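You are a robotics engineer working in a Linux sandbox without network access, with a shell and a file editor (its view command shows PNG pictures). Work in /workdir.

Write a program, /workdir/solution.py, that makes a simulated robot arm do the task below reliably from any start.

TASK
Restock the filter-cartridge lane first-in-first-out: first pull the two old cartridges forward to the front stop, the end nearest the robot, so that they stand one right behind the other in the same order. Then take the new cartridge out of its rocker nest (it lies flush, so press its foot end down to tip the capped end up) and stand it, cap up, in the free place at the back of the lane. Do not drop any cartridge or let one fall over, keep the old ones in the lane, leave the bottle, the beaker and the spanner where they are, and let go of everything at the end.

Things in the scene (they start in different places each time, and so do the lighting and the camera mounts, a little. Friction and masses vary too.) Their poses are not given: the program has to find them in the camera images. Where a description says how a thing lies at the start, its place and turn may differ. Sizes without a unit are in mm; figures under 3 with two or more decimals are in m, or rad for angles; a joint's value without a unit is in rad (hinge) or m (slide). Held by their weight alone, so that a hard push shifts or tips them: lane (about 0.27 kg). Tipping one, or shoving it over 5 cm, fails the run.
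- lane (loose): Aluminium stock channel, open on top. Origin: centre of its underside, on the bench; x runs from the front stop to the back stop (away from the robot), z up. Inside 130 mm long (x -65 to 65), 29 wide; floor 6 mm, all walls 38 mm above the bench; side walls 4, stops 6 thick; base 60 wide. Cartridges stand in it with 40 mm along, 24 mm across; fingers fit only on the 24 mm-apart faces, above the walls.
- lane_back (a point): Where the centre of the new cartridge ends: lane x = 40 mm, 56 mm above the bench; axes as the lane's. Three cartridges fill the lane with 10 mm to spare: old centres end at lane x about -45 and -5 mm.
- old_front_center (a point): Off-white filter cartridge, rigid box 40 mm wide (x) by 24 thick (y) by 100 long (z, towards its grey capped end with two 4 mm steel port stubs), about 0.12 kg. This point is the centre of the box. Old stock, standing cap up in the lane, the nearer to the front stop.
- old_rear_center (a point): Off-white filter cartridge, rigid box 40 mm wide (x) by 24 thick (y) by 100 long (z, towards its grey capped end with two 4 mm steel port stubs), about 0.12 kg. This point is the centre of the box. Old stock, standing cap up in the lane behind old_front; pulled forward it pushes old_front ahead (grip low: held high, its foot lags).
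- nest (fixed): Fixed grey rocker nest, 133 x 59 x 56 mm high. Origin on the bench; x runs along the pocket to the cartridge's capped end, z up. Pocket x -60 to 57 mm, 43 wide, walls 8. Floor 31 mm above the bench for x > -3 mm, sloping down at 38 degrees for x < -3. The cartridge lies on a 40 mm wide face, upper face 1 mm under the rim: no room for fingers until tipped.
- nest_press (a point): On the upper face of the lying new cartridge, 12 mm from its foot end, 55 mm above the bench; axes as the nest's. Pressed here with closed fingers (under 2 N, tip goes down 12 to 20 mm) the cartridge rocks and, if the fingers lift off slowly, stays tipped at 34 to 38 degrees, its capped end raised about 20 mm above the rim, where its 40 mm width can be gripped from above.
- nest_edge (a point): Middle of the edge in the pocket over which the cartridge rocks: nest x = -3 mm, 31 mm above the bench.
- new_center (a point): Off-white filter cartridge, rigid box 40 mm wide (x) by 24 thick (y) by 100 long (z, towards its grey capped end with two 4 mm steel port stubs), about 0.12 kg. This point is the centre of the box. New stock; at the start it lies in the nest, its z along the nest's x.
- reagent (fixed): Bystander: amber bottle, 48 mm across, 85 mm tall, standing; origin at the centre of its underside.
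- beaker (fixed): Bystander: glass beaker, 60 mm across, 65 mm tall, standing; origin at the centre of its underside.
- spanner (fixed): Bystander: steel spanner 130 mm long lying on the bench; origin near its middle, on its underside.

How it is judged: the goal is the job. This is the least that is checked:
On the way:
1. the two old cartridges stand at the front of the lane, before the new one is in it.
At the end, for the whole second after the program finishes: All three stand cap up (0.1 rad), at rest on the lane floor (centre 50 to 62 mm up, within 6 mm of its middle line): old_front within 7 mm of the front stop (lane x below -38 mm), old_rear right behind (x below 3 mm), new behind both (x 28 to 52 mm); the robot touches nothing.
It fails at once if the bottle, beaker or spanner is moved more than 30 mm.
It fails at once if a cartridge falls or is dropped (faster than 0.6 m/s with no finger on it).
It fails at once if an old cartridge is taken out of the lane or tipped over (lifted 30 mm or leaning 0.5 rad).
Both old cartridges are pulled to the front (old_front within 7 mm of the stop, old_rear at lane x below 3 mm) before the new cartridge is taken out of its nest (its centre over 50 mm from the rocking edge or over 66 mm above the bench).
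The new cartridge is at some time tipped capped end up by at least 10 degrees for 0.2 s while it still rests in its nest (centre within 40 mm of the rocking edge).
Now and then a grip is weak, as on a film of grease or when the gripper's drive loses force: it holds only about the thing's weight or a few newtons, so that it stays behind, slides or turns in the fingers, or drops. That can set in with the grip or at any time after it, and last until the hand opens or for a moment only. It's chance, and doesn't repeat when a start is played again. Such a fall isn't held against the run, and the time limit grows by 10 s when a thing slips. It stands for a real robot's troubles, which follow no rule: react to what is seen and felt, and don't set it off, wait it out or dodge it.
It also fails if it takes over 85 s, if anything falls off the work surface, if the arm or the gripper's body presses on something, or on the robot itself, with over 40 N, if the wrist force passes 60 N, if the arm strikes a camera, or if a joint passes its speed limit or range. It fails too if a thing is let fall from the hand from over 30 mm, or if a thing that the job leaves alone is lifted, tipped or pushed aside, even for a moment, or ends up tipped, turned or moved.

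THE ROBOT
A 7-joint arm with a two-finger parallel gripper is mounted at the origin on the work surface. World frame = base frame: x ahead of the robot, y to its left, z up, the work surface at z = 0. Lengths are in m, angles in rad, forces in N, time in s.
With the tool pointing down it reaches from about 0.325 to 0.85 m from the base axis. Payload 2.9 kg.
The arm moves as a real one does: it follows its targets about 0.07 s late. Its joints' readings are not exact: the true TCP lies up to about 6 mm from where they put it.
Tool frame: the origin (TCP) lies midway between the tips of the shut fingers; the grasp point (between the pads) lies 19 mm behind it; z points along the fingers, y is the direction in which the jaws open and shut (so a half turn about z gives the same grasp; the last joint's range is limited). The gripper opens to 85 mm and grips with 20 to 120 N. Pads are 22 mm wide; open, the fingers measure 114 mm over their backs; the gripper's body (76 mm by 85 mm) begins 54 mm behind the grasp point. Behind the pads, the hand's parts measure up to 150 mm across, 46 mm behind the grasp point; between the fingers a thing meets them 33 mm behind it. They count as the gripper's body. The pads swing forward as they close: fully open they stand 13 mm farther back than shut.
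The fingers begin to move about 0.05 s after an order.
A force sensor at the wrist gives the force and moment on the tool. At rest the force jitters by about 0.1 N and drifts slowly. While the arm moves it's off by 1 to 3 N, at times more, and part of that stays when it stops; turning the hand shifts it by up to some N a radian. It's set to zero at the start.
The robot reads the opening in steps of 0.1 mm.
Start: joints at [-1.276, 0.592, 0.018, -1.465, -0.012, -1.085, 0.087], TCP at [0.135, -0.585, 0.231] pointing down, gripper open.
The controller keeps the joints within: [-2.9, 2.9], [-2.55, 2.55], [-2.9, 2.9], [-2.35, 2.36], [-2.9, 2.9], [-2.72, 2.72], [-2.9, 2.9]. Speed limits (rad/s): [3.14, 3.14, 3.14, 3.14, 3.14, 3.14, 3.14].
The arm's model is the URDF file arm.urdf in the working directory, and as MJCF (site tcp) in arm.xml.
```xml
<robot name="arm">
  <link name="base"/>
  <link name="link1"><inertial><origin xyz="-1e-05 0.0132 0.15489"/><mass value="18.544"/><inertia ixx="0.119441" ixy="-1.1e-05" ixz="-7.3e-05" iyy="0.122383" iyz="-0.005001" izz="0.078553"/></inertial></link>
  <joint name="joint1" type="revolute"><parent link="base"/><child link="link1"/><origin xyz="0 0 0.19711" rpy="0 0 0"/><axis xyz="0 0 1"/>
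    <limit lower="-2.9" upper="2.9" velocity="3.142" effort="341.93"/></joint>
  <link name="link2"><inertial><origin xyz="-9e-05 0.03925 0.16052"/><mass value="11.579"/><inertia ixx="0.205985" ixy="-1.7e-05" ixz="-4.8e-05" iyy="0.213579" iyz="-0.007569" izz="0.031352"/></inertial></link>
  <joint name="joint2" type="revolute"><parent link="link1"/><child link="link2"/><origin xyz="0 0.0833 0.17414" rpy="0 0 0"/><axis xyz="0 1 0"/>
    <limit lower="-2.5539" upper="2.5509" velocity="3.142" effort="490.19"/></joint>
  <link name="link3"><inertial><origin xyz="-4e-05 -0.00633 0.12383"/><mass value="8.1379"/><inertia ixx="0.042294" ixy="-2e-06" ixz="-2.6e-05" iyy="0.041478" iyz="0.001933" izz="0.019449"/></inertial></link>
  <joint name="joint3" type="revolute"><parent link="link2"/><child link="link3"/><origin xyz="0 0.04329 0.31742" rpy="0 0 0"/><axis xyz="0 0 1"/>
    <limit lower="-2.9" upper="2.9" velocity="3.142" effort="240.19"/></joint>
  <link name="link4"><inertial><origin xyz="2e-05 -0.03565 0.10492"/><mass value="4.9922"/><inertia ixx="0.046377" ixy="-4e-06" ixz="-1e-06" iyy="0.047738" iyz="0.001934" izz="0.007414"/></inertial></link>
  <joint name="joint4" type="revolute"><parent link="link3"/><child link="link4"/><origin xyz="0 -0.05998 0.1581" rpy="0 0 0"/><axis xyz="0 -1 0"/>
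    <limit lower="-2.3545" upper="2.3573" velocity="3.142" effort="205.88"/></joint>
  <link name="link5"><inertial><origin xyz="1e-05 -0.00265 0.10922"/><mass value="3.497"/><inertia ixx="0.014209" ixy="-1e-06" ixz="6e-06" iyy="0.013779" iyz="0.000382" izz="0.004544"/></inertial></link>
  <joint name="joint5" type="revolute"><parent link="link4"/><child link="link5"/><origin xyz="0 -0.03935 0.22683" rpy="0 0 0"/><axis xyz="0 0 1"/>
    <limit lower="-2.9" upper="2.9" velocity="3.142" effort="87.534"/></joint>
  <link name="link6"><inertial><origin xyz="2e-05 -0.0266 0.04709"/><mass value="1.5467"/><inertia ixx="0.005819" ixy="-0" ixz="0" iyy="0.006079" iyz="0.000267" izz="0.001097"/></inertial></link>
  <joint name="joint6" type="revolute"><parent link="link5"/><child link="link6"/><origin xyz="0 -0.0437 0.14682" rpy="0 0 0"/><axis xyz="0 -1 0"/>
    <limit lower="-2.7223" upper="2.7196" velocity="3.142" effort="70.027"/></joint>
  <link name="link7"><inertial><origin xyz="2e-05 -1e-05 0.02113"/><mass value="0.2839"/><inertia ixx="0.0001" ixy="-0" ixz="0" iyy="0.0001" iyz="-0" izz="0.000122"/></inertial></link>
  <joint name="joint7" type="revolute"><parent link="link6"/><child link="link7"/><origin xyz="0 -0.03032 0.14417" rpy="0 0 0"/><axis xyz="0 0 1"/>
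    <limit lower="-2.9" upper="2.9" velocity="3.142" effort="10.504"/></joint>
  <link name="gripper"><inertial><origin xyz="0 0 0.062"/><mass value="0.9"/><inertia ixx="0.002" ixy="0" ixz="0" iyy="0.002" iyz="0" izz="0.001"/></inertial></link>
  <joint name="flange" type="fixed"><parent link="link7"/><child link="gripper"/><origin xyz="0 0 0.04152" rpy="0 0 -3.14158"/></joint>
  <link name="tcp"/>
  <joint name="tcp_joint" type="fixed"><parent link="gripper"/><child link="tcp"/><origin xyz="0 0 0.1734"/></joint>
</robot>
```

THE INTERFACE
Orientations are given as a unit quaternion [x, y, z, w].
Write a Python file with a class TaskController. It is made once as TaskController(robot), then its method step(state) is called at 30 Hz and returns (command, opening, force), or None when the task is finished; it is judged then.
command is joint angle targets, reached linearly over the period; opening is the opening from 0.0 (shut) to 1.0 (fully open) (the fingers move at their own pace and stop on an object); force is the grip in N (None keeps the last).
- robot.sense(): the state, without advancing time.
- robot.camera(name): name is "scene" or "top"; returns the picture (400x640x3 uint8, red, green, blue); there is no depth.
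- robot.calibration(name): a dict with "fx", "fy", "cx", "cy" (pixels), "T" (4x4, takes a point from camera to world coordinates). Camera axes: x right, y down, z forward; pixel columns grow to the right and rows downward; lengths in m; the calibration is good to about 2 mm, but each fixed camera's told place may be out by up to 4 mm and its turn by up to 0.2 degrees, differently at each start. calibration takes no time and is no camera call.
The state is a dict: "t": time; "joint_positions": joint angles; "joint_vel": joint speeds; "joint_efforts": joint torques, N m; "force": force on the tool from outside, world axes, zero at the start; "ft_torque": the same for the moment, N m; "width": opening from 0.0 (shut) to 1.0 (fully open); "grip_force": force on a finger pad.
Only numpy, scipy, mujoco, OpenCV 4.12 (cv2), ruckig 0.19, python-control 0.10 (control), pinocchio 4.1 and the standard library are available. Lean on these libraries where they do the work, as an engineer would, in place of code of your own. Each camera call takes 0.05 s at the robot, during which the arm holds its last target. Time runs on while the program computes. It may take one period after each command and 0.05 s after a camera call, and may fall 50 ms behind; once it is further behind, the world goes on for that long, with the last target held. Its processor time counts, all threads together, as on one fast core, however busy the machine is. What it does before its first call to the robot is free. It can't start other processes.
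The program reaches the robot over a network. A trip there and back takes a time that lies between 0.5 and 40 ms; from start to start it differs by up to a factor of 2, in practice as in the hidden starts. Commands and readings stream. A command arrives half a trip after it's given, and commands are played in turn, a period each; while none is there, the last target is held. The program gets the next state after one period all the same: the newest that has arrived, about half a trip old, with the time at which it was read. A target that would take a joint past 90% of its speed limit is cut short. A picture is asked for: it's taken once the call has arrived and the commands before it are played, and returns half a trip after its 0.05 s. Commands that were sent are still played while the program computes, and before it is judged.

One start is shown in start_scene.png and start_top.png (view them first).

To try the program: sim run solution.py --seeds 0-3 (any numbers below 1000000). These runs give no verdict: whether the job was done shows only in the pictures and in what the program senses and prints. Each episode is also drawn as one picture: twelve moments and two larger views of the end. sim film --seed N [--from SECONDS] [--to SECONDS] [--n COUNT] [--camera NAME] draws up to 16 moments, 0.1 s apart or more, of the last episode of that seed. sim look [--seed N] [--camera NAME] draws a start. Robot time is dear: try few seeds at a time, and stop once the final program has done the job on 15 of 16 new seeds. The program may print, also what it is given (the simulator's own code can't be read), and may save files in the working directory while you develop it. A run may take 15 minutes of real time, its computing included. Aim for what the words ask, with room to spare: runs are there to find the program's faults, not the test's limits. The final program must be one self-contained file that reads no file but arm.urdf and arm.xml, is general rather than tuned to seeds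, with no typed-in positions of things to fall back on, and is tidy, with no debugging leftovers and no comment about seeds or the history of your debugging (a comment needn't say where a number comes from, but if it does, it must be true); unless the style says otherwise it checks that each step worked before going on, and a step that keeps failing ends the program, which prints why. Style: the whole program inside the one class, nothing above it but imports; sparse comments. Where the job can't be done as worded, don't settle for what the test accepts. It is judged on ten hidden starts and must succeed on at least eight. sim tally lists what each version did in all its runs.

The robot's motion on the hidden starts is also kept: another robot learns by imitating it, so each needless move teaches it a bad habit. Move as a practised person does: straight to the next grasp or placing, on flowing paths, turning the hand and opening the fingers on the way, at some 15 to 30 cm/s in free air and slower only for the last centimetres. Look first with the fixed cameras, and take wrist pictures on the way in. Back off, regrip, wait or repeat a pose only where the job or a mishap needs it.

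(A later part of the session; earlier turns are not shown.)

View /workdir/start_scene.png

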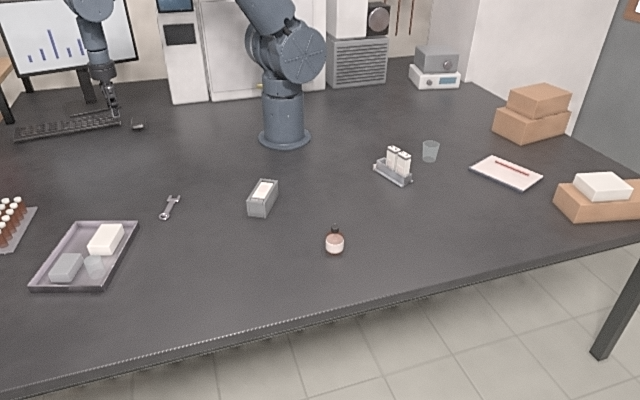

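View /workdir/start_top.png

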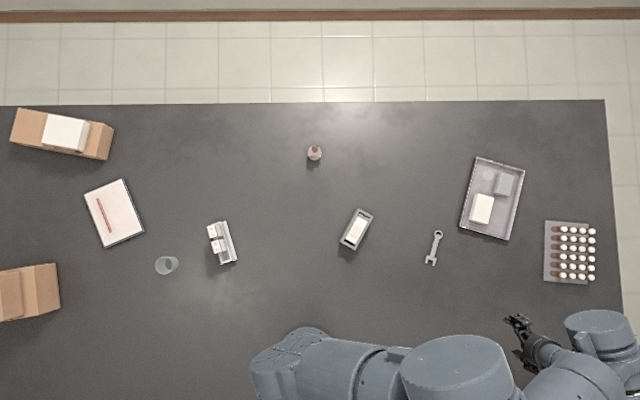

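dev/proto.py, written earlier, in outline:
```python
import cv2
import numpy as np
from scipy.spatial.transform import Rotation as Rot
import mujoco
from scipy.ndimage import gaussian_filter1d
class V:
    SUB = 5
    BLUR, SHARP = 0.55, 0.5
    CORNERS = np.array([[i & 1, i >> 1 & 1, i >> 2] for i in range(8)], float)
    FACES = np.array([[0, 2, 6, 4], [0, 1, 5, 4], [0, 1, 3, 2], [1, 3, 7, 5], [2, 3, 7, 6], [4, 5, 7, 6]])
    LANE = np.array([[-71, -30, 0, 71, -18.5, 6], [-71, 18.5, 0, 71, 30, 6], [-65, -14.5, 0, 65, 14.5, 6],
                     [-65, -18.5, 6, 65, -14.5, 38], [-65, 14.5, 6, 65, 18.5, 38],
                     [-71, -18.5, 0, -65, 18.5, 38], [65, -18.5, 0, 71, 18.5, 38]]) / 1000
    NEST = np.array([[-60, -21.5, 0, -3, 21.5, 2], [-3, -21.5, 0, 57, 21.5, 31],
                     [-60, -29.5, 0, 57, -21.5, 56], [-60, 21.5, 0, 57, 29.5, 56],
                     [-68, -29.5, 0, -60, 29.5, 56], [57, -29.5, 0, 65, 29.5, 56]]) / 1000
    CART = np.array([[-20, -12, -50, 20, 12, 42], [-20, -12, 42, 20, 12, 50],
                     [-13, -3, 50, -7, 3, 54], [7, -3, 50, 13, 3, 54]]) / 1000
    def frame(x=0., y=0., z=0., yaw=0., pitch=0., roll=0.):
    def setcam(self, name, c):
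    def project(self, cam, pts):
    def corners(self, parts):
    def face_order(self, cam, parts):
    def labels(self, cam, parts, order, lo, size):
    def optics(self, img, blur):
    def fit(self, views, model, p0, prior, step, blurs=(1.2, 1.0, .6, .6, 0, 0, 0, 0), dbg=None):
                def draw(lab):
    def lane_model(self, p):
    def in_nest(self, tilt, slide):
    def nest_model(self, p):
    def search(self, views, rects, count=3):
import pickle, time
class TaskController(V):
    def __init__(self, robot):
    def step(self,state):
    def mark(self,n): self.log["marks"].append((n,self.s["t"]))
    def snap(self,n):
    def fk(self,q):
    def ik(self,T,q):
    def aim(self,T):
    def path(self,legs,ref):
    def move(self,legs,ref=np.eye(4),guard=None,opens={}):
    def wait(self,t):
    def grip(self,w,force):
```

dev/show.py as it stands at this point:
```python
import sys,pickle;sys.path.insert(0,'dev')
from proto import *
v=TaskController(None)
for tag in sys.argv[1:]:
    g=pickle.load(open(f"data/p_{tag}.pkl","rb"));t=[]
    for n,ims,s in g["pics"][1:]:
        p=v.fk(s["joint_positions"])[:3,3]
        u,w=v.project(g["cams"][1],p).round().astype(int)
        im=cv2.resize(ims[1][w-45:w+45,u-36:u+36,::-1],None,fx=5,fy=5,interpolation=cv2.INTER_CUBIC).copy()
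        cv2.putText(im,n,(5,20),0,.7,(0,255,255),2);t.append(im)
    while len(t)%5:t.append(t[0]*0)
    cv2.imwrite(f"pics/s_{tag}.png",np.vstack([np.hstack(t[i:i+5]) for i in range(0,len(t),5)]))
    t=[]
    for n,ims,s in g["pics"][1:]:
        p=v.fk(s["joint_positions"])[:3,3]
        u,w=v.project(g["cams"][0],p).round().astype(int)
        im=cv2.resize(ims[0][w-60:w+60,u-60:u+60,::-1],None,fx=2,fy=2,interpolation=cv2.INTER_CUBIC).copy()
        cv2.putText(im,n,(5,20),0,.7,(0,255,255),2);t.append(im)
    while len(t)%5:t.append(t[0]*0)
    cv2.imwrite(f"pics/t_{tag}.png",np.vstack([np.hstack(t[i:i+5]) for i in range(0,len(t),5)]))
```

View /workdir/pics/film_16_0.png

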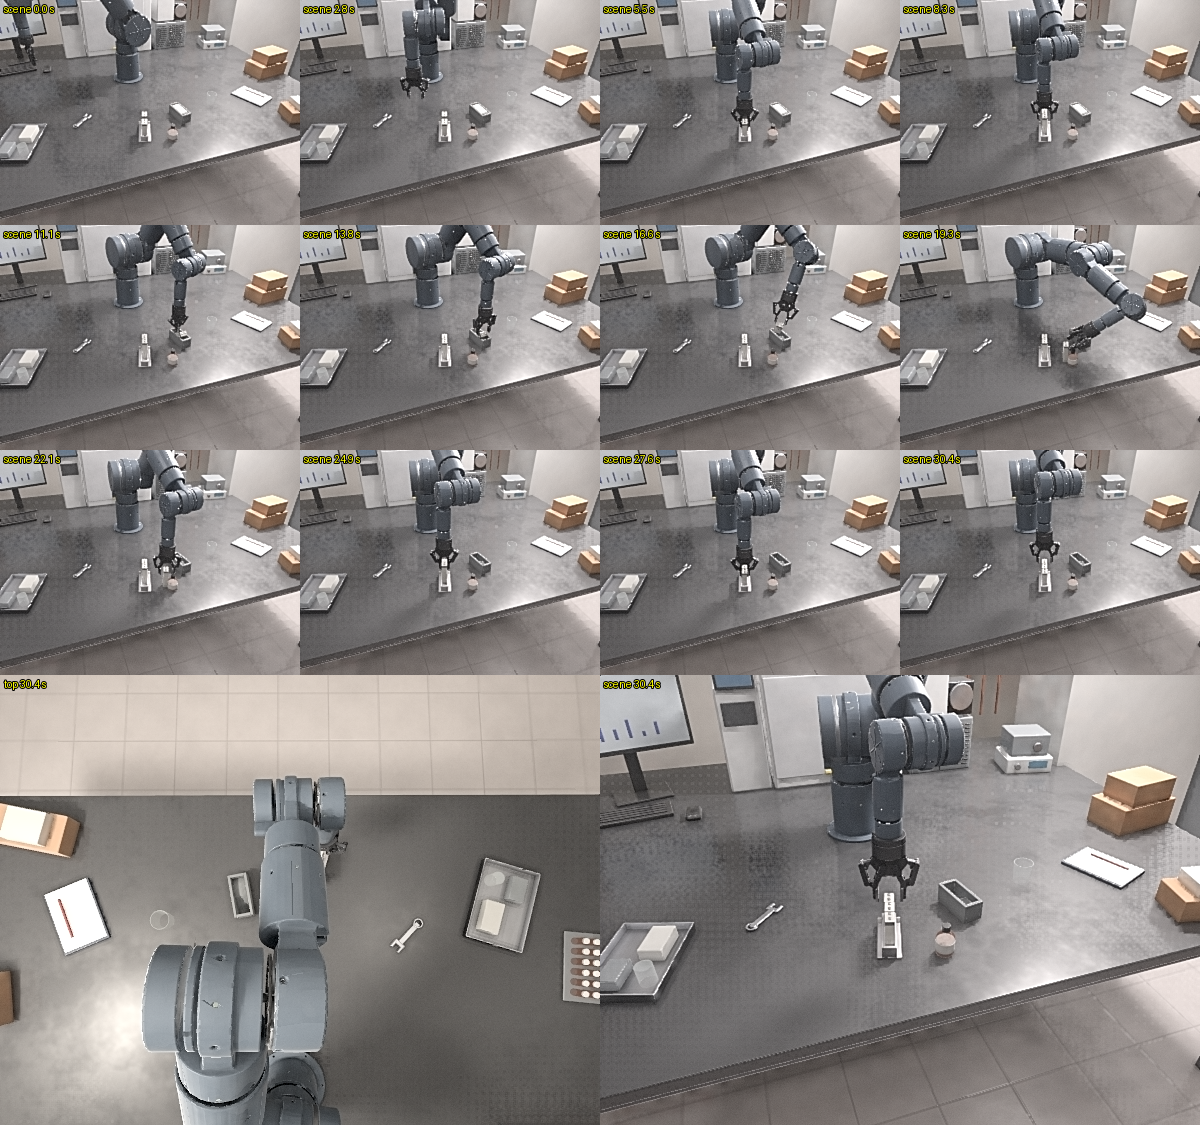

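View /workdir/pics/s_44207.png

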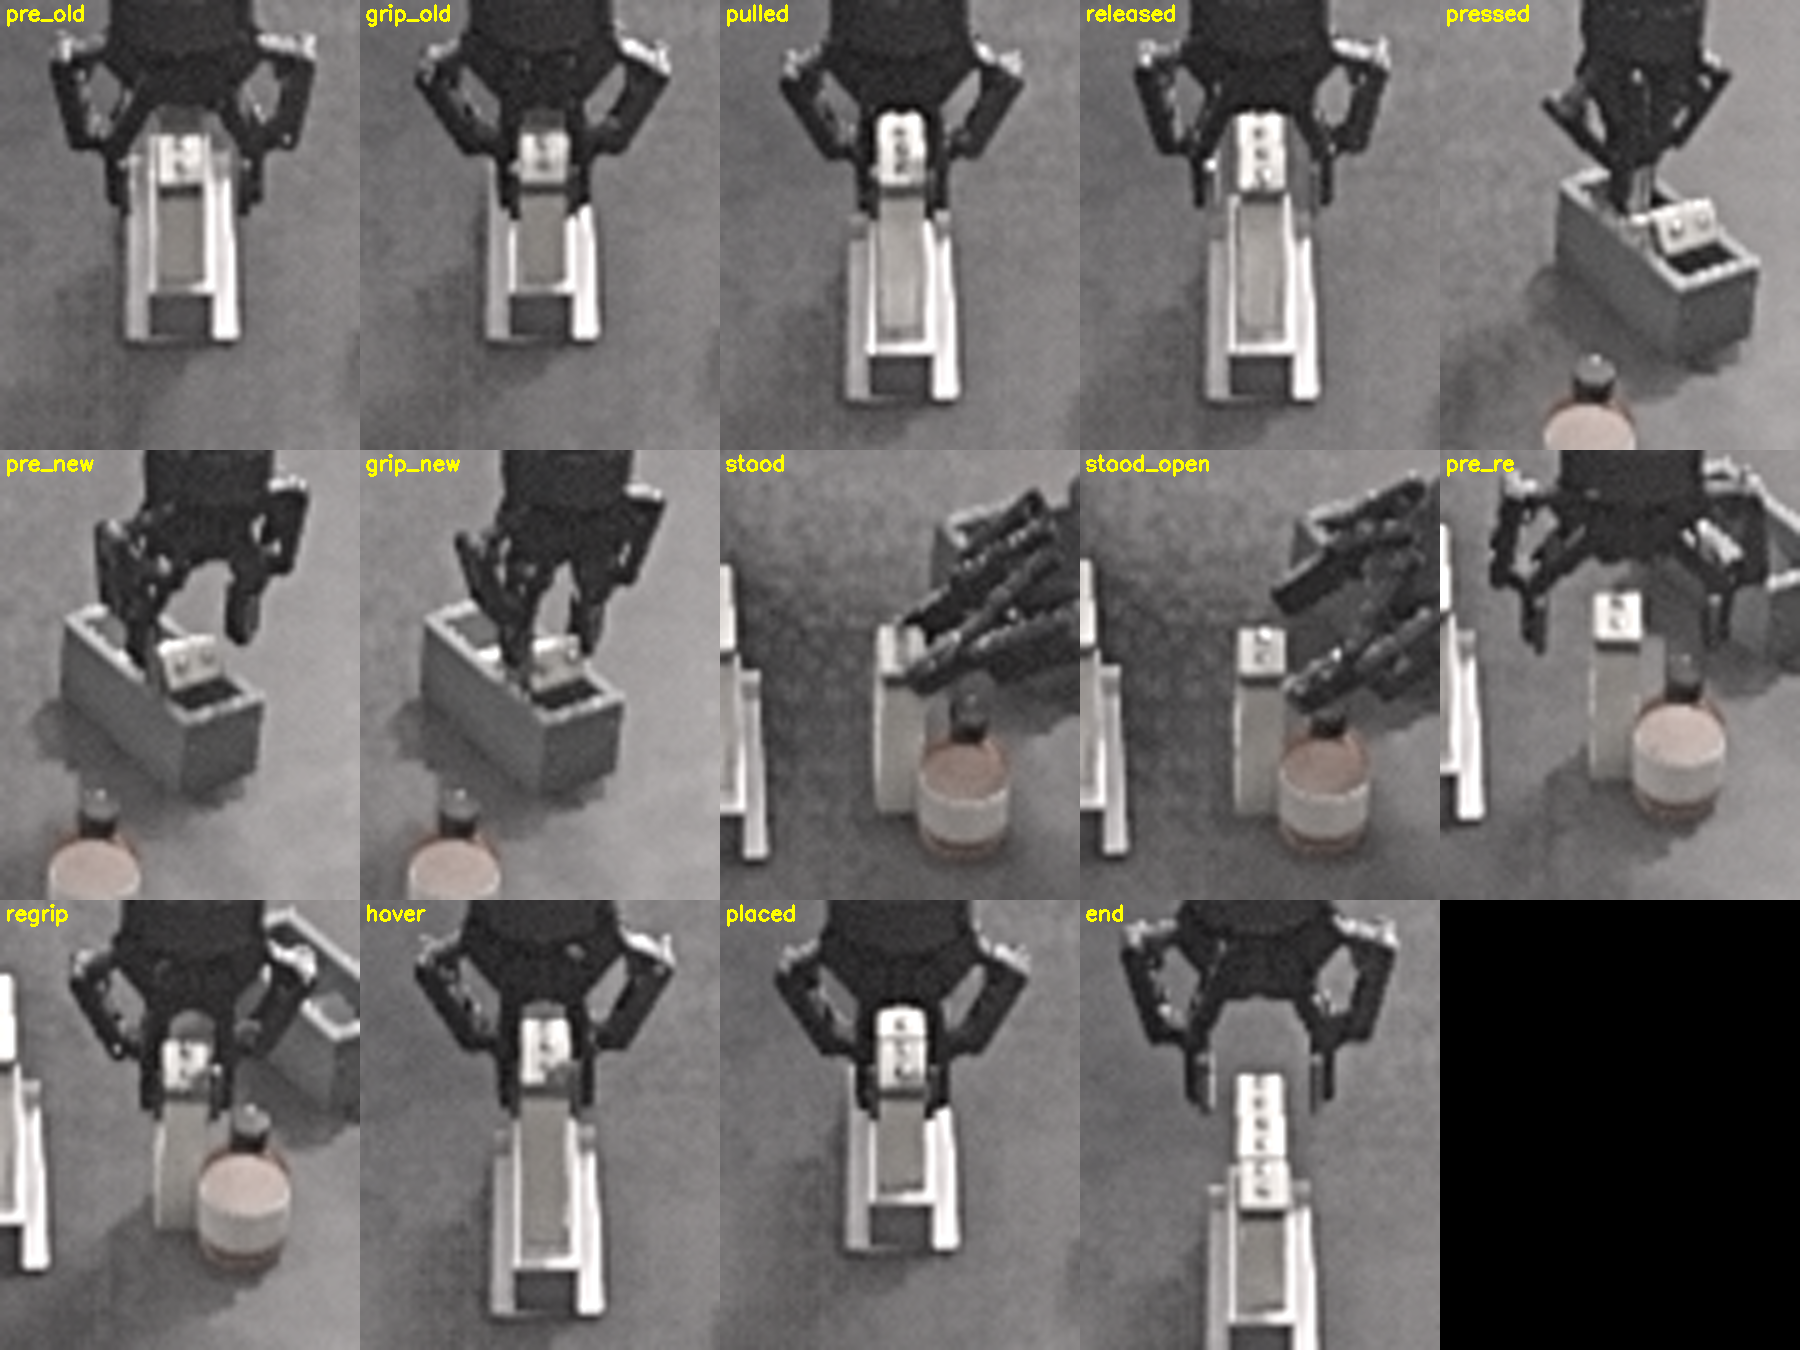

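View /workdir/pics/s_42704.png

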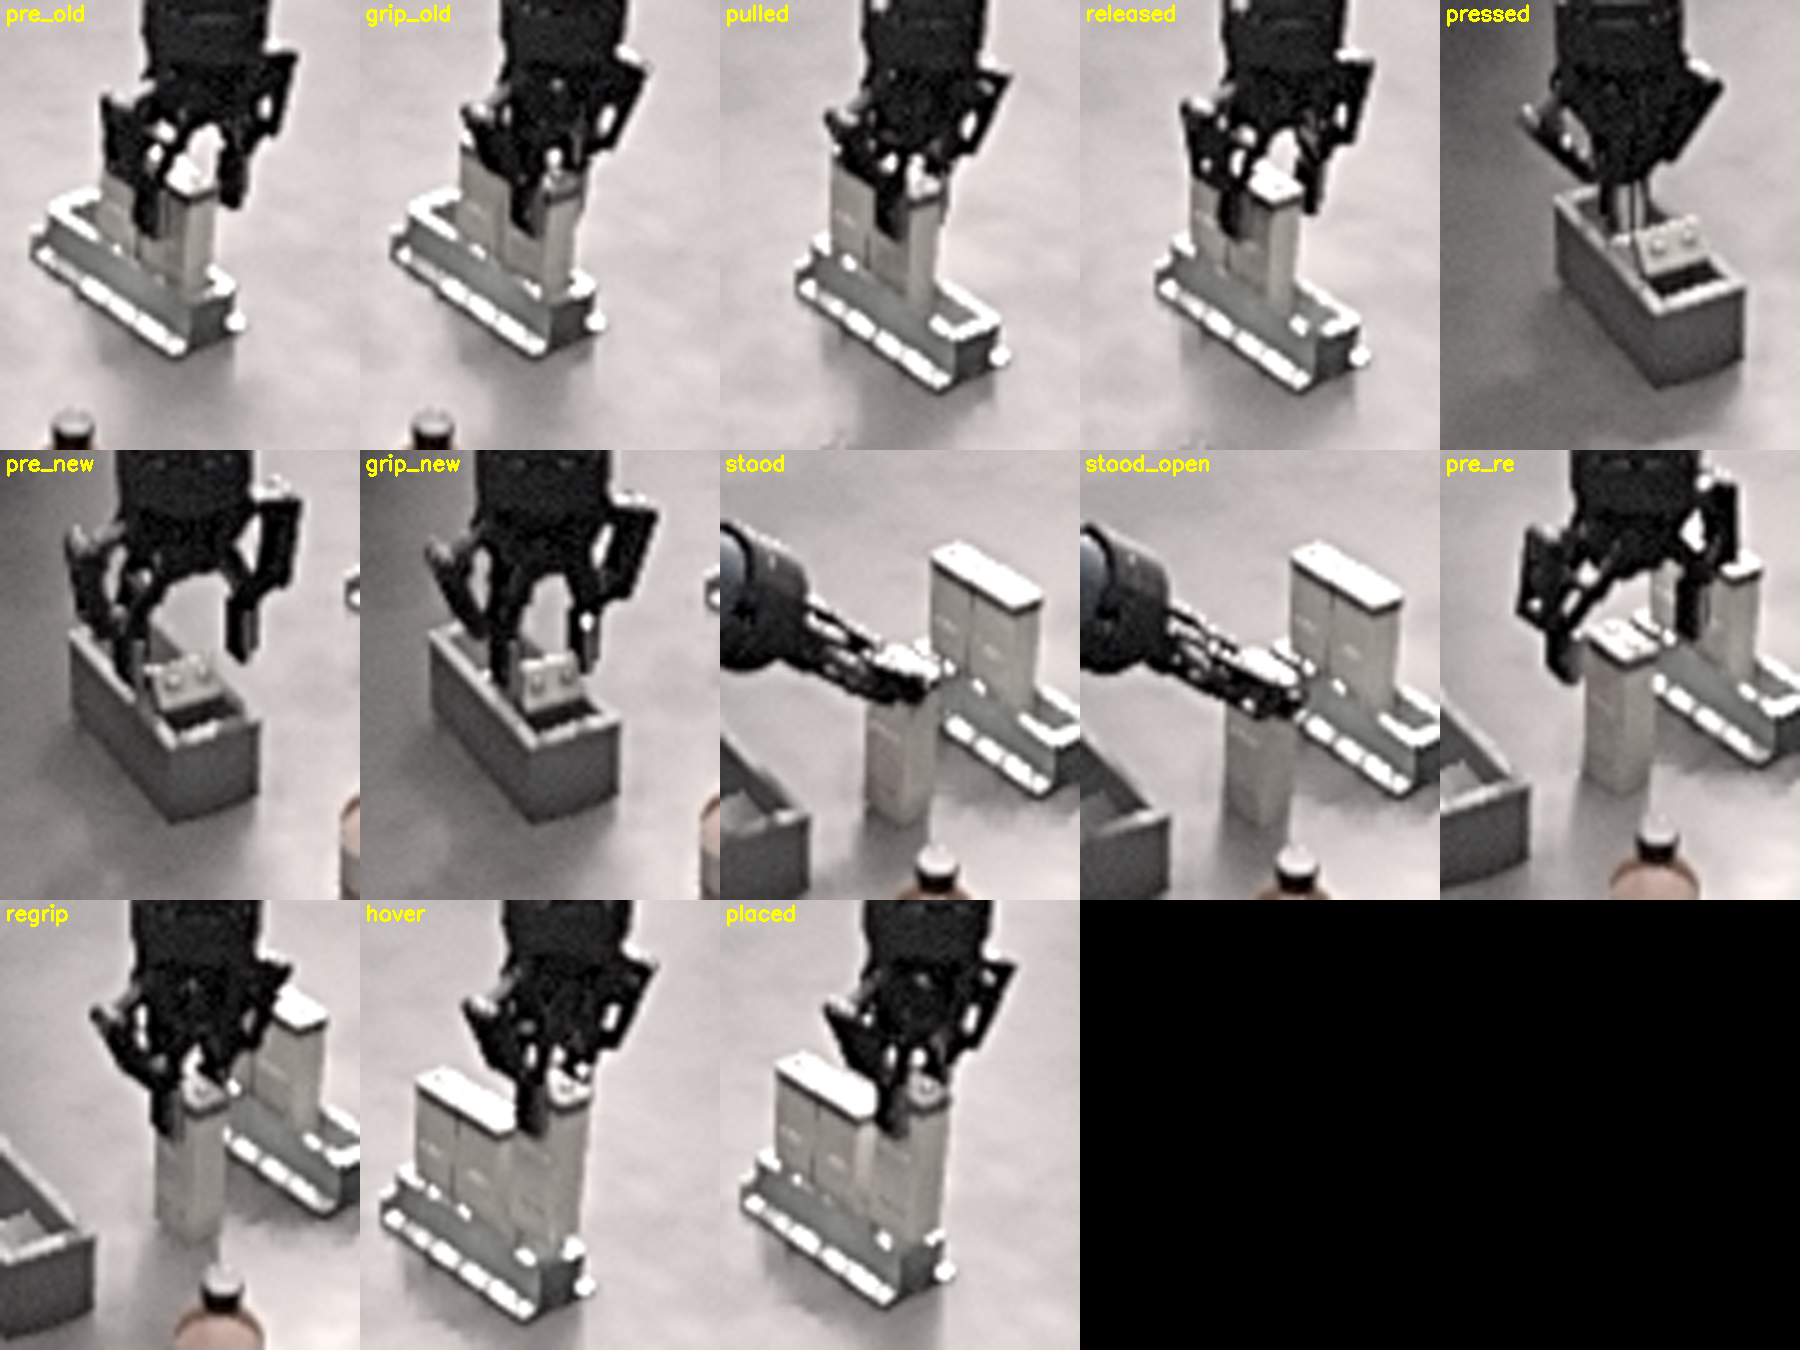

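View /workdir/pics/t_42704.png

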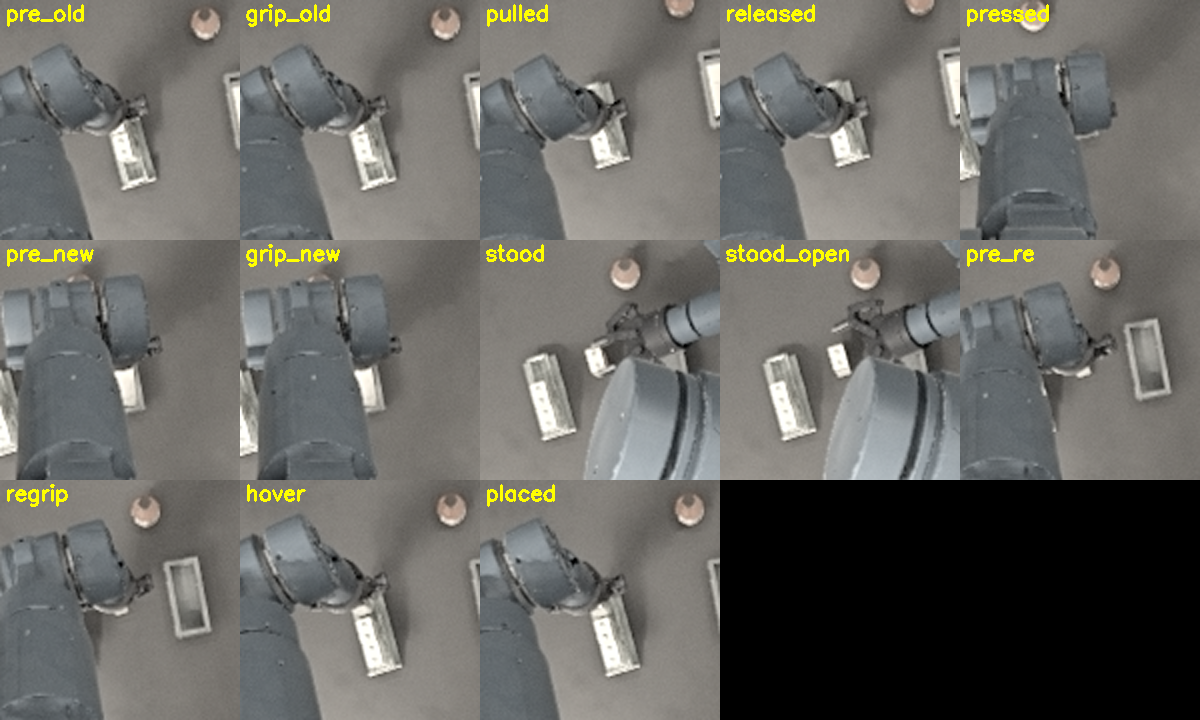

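```bash
cd /workdir; cat > dev/plot.py <<'E'
import sys,pickle;sys.path.insert(0,'dev')
from proto import *
import matplotlib;matplotlib.use("Agg");import matplotlib.pyplot as P
v=TaskController(None)
tags=sys.argv[1:]
f,ax=P.subplots(4*len(tags),1,figsize=(19,9*len(tags)),sharex=True)
for k,tag in enumerate(tags):
    g=pickle.load(open(f"data/p_{tag}.pkl","rb"));S=g["s"];a=ax[4*k:]
    t=np.array([s[0]["t"] for s in S])
    p=np.array([v.fk(s[0]["joint_positions"])[:3,3] for s in S]);c=np.array([v.fk(s[1])[:3,3] for s in S])
    a[0].plot(t,[s[0]["force"] for s in S]);a[0].set_ylim(-10,15)
    a[1].plot(t,[s[0]["ft_torque"] for s in S]);a[1].set_ylim(-1,1)
    a[2].plot(t,(p-c)*1e3);a[2].set_ylim(-4,4)
    a[3].plot(t,[(s[0]["width"]*85,s[0]["grip_force"],s[2]*85) for s in S]);a[3].plot(t,p[:,2]*1e3);a[3].plot(t[1:],np.linalg.norm(np.diff(p,axis=0),axis=1)/np.maximum(np.diff(t),.01)*100,'k');a[3].set_ylim(0,150)
    for x in a[:4]:
        x.grid()
        for n,tt in g["marks"]: x.axvline(tt,c='k',lw=.5)
    for n,tt in g["marks"]: a[0].text(tt,12,n,fontsize=8)
P.tight_layout();P.savefig("pics/plot.png",dpi=100)
E
python dev/plot.py 44207 42704
```

View /workdir/pics/plot.png

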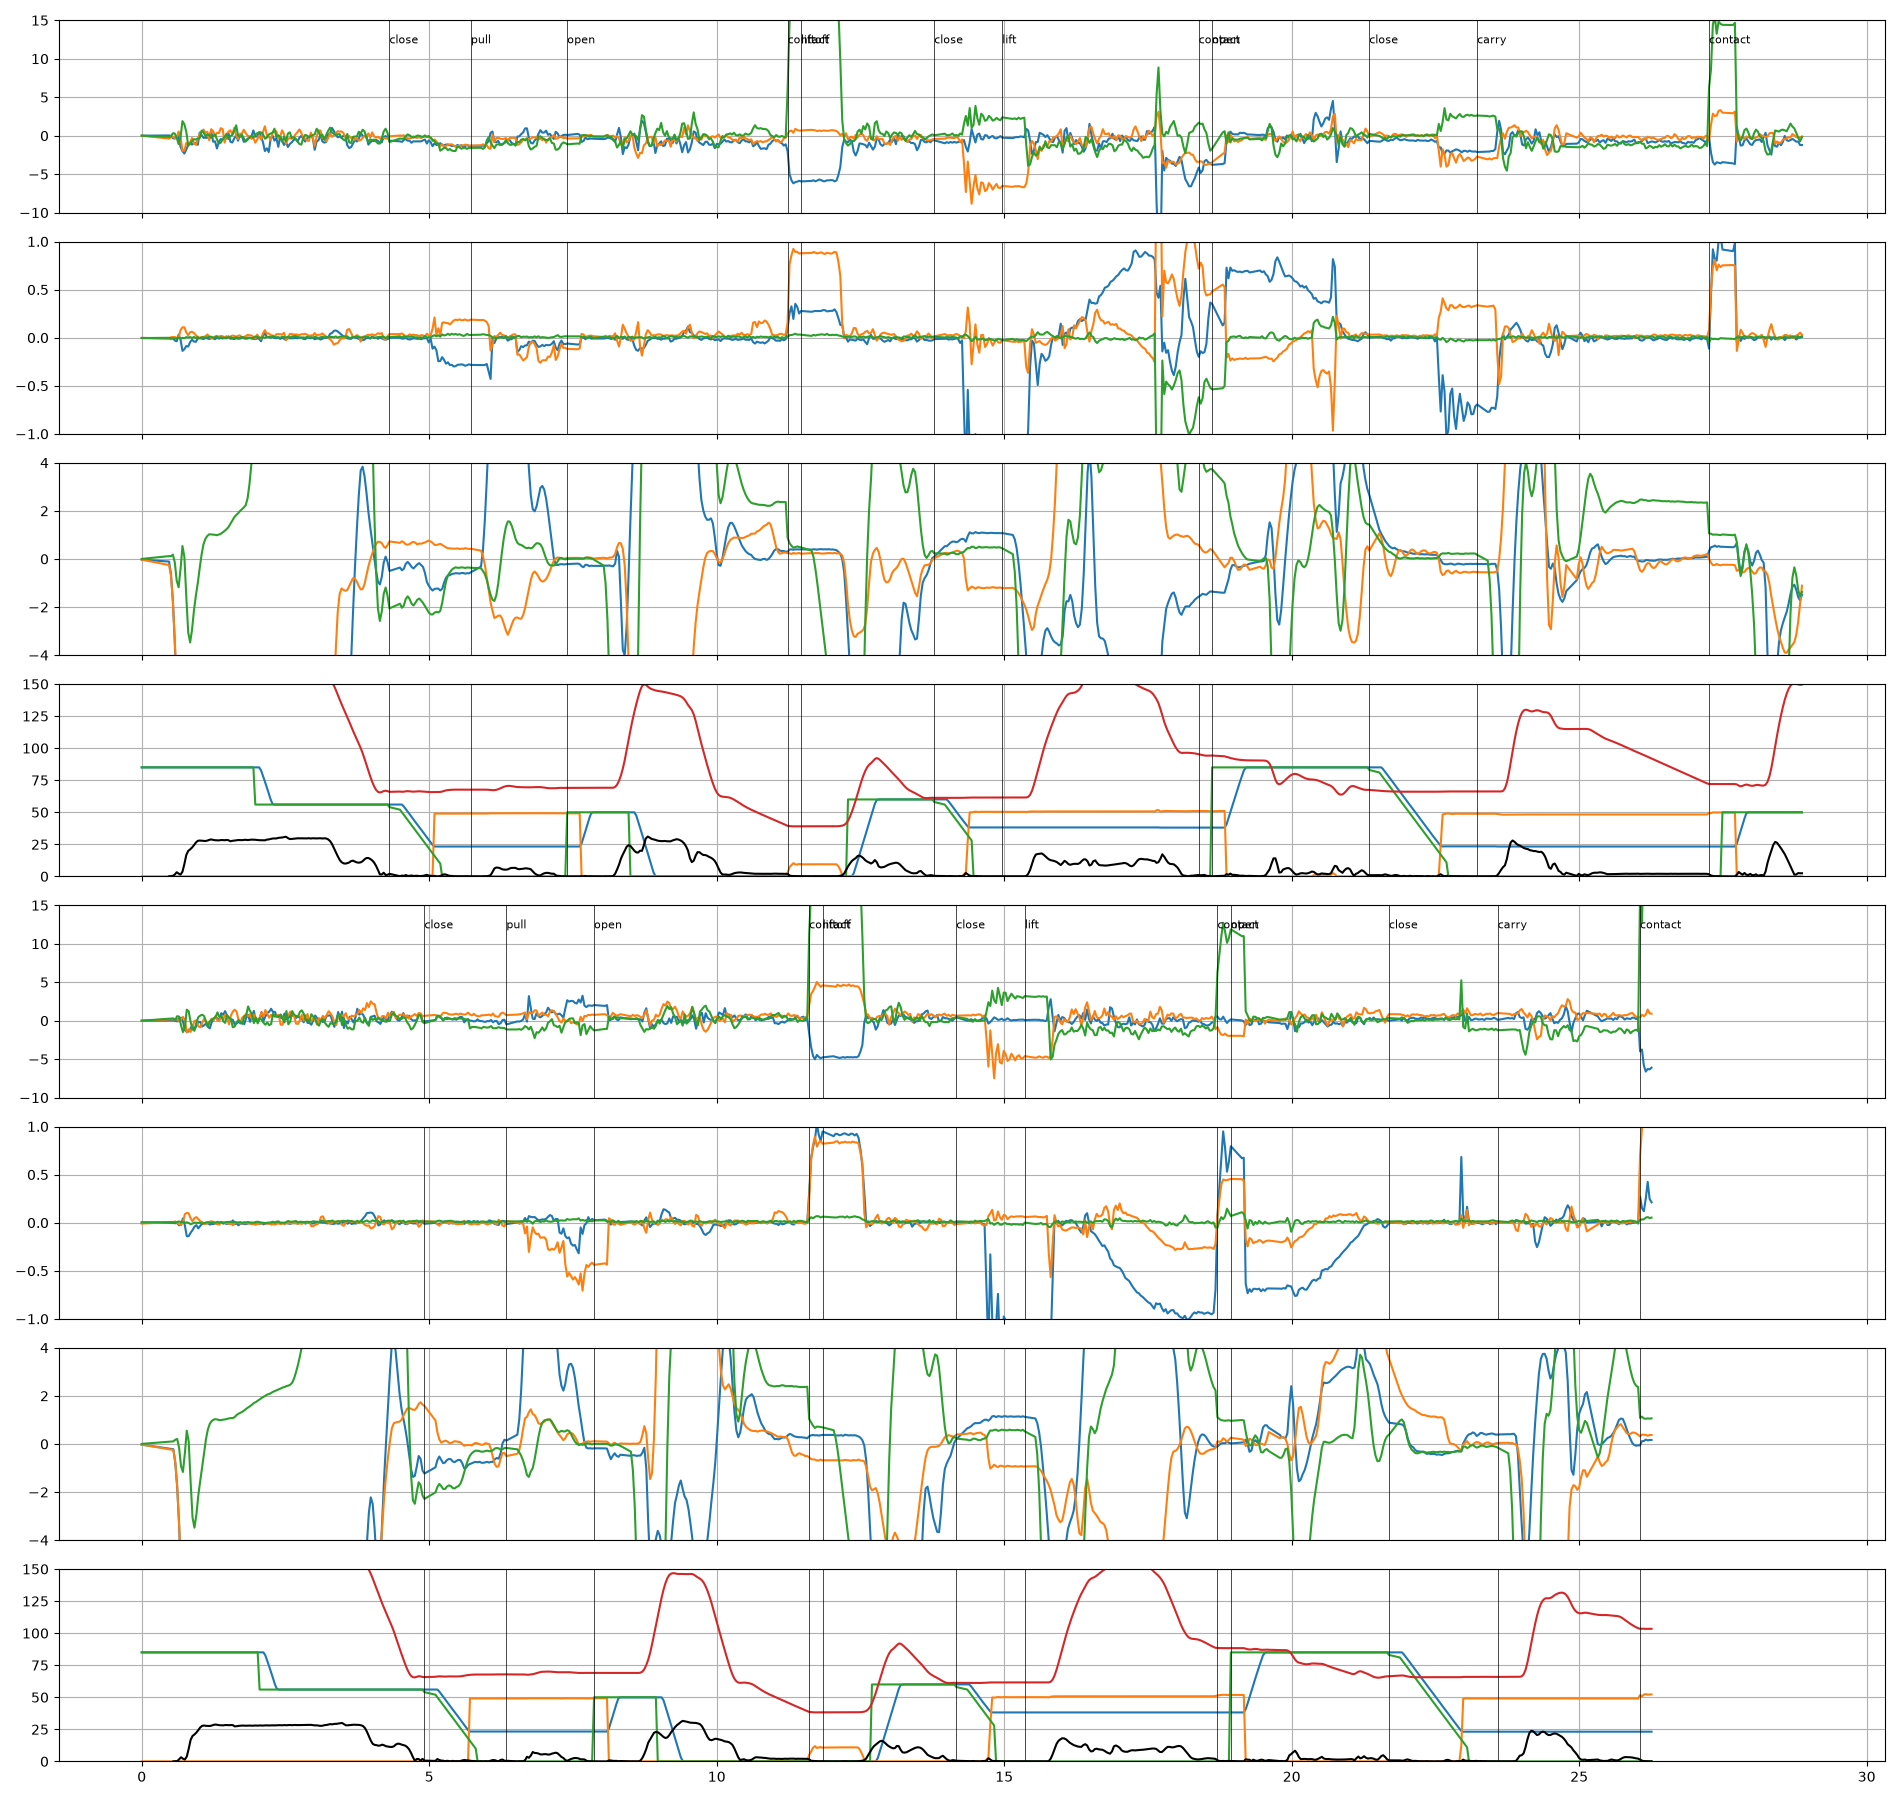

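```bash
cd /workdir; cat > dev/ident.py <<'E'
import sys,pickle;sys.path.insert(0,'dev')
from proto import *
import matplotlib;matplotlib.use("Agg");import matplotlib.pyplot as P
v=TaskController(None)
f,ax=P.subplots(7,2,figsize=(19,16),sharex=True)
for k,tag in enumerate(sys.argv[1:]):
    g=pickle.load(open(f"data/p_{tag}.pkl","rb"));S=g["s"][1:]
    t=np.array([s[0]["t"] for s in S]);q=np.array([s[0]["joint_positions"] for s in S]);c=np.array([s[1] for s in S])
    print(np.unique(np.diff(t).round(3),return_counts=True))
    i=np.arange(len(t))
    for j in range(7):
        r=[np.std(q[:,j]-np.interp(i-d,i,c[:,j])) for d in np.arange(1,6,.1)];print(j,1+np.argmin(r)*.1,min(r))
    d=3.6
    cd=np.array([np.interp(i-d,i,c[:,j]) for j in range(7)]).T
    vel=np.gradient(cd,axis=0)*30;acc=np.gradient(vel,axis=0)*30
    for j in range(7):
        ax[j,k].plot(t,1e3*(q-cd)[:,j]);ax[j,k].plot(t,vel[:,j]*5,lw=.6);ax[j,k].plot(t,-acc[:,j],lw=.6);ax[j,k].set_ylim(-10,10);ax[j,k].grid()
P.tight_layout();P.savefig("pics/plot.png",dpi=100)
E
python dev/ident.py 44207 42704
```

View /workdir/pics/plot.png

```text
(array([0.033, 0.175, 0.183]), array([781,   2,  11]))
0 3.9000000000000004 0.0023686097678241483
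1 4.4 0.004014193889629539
2 5.0 0.0023354637223131232
3 4.0 0.0033407516506512545
4 4.300000000000001 0.003263928055159776
5 3.9000000000000004 0.00447473954678567
6 3.7 0.002090960701112139
(array([0.033, 0.183, 0.192]), array([703,   3,   9]))
0 3.9000000000000004 0.0026100879633536374
1 4.6 0.003992325860395034
2 4.7 0.0018121265310289546
3 4.1 0.0029544011028908275
4 3.8000000000000003 0.0029453064858200313
5 3.9000000000000004 0.004295427578578714
6 3.7 0.0018708778615391104
```

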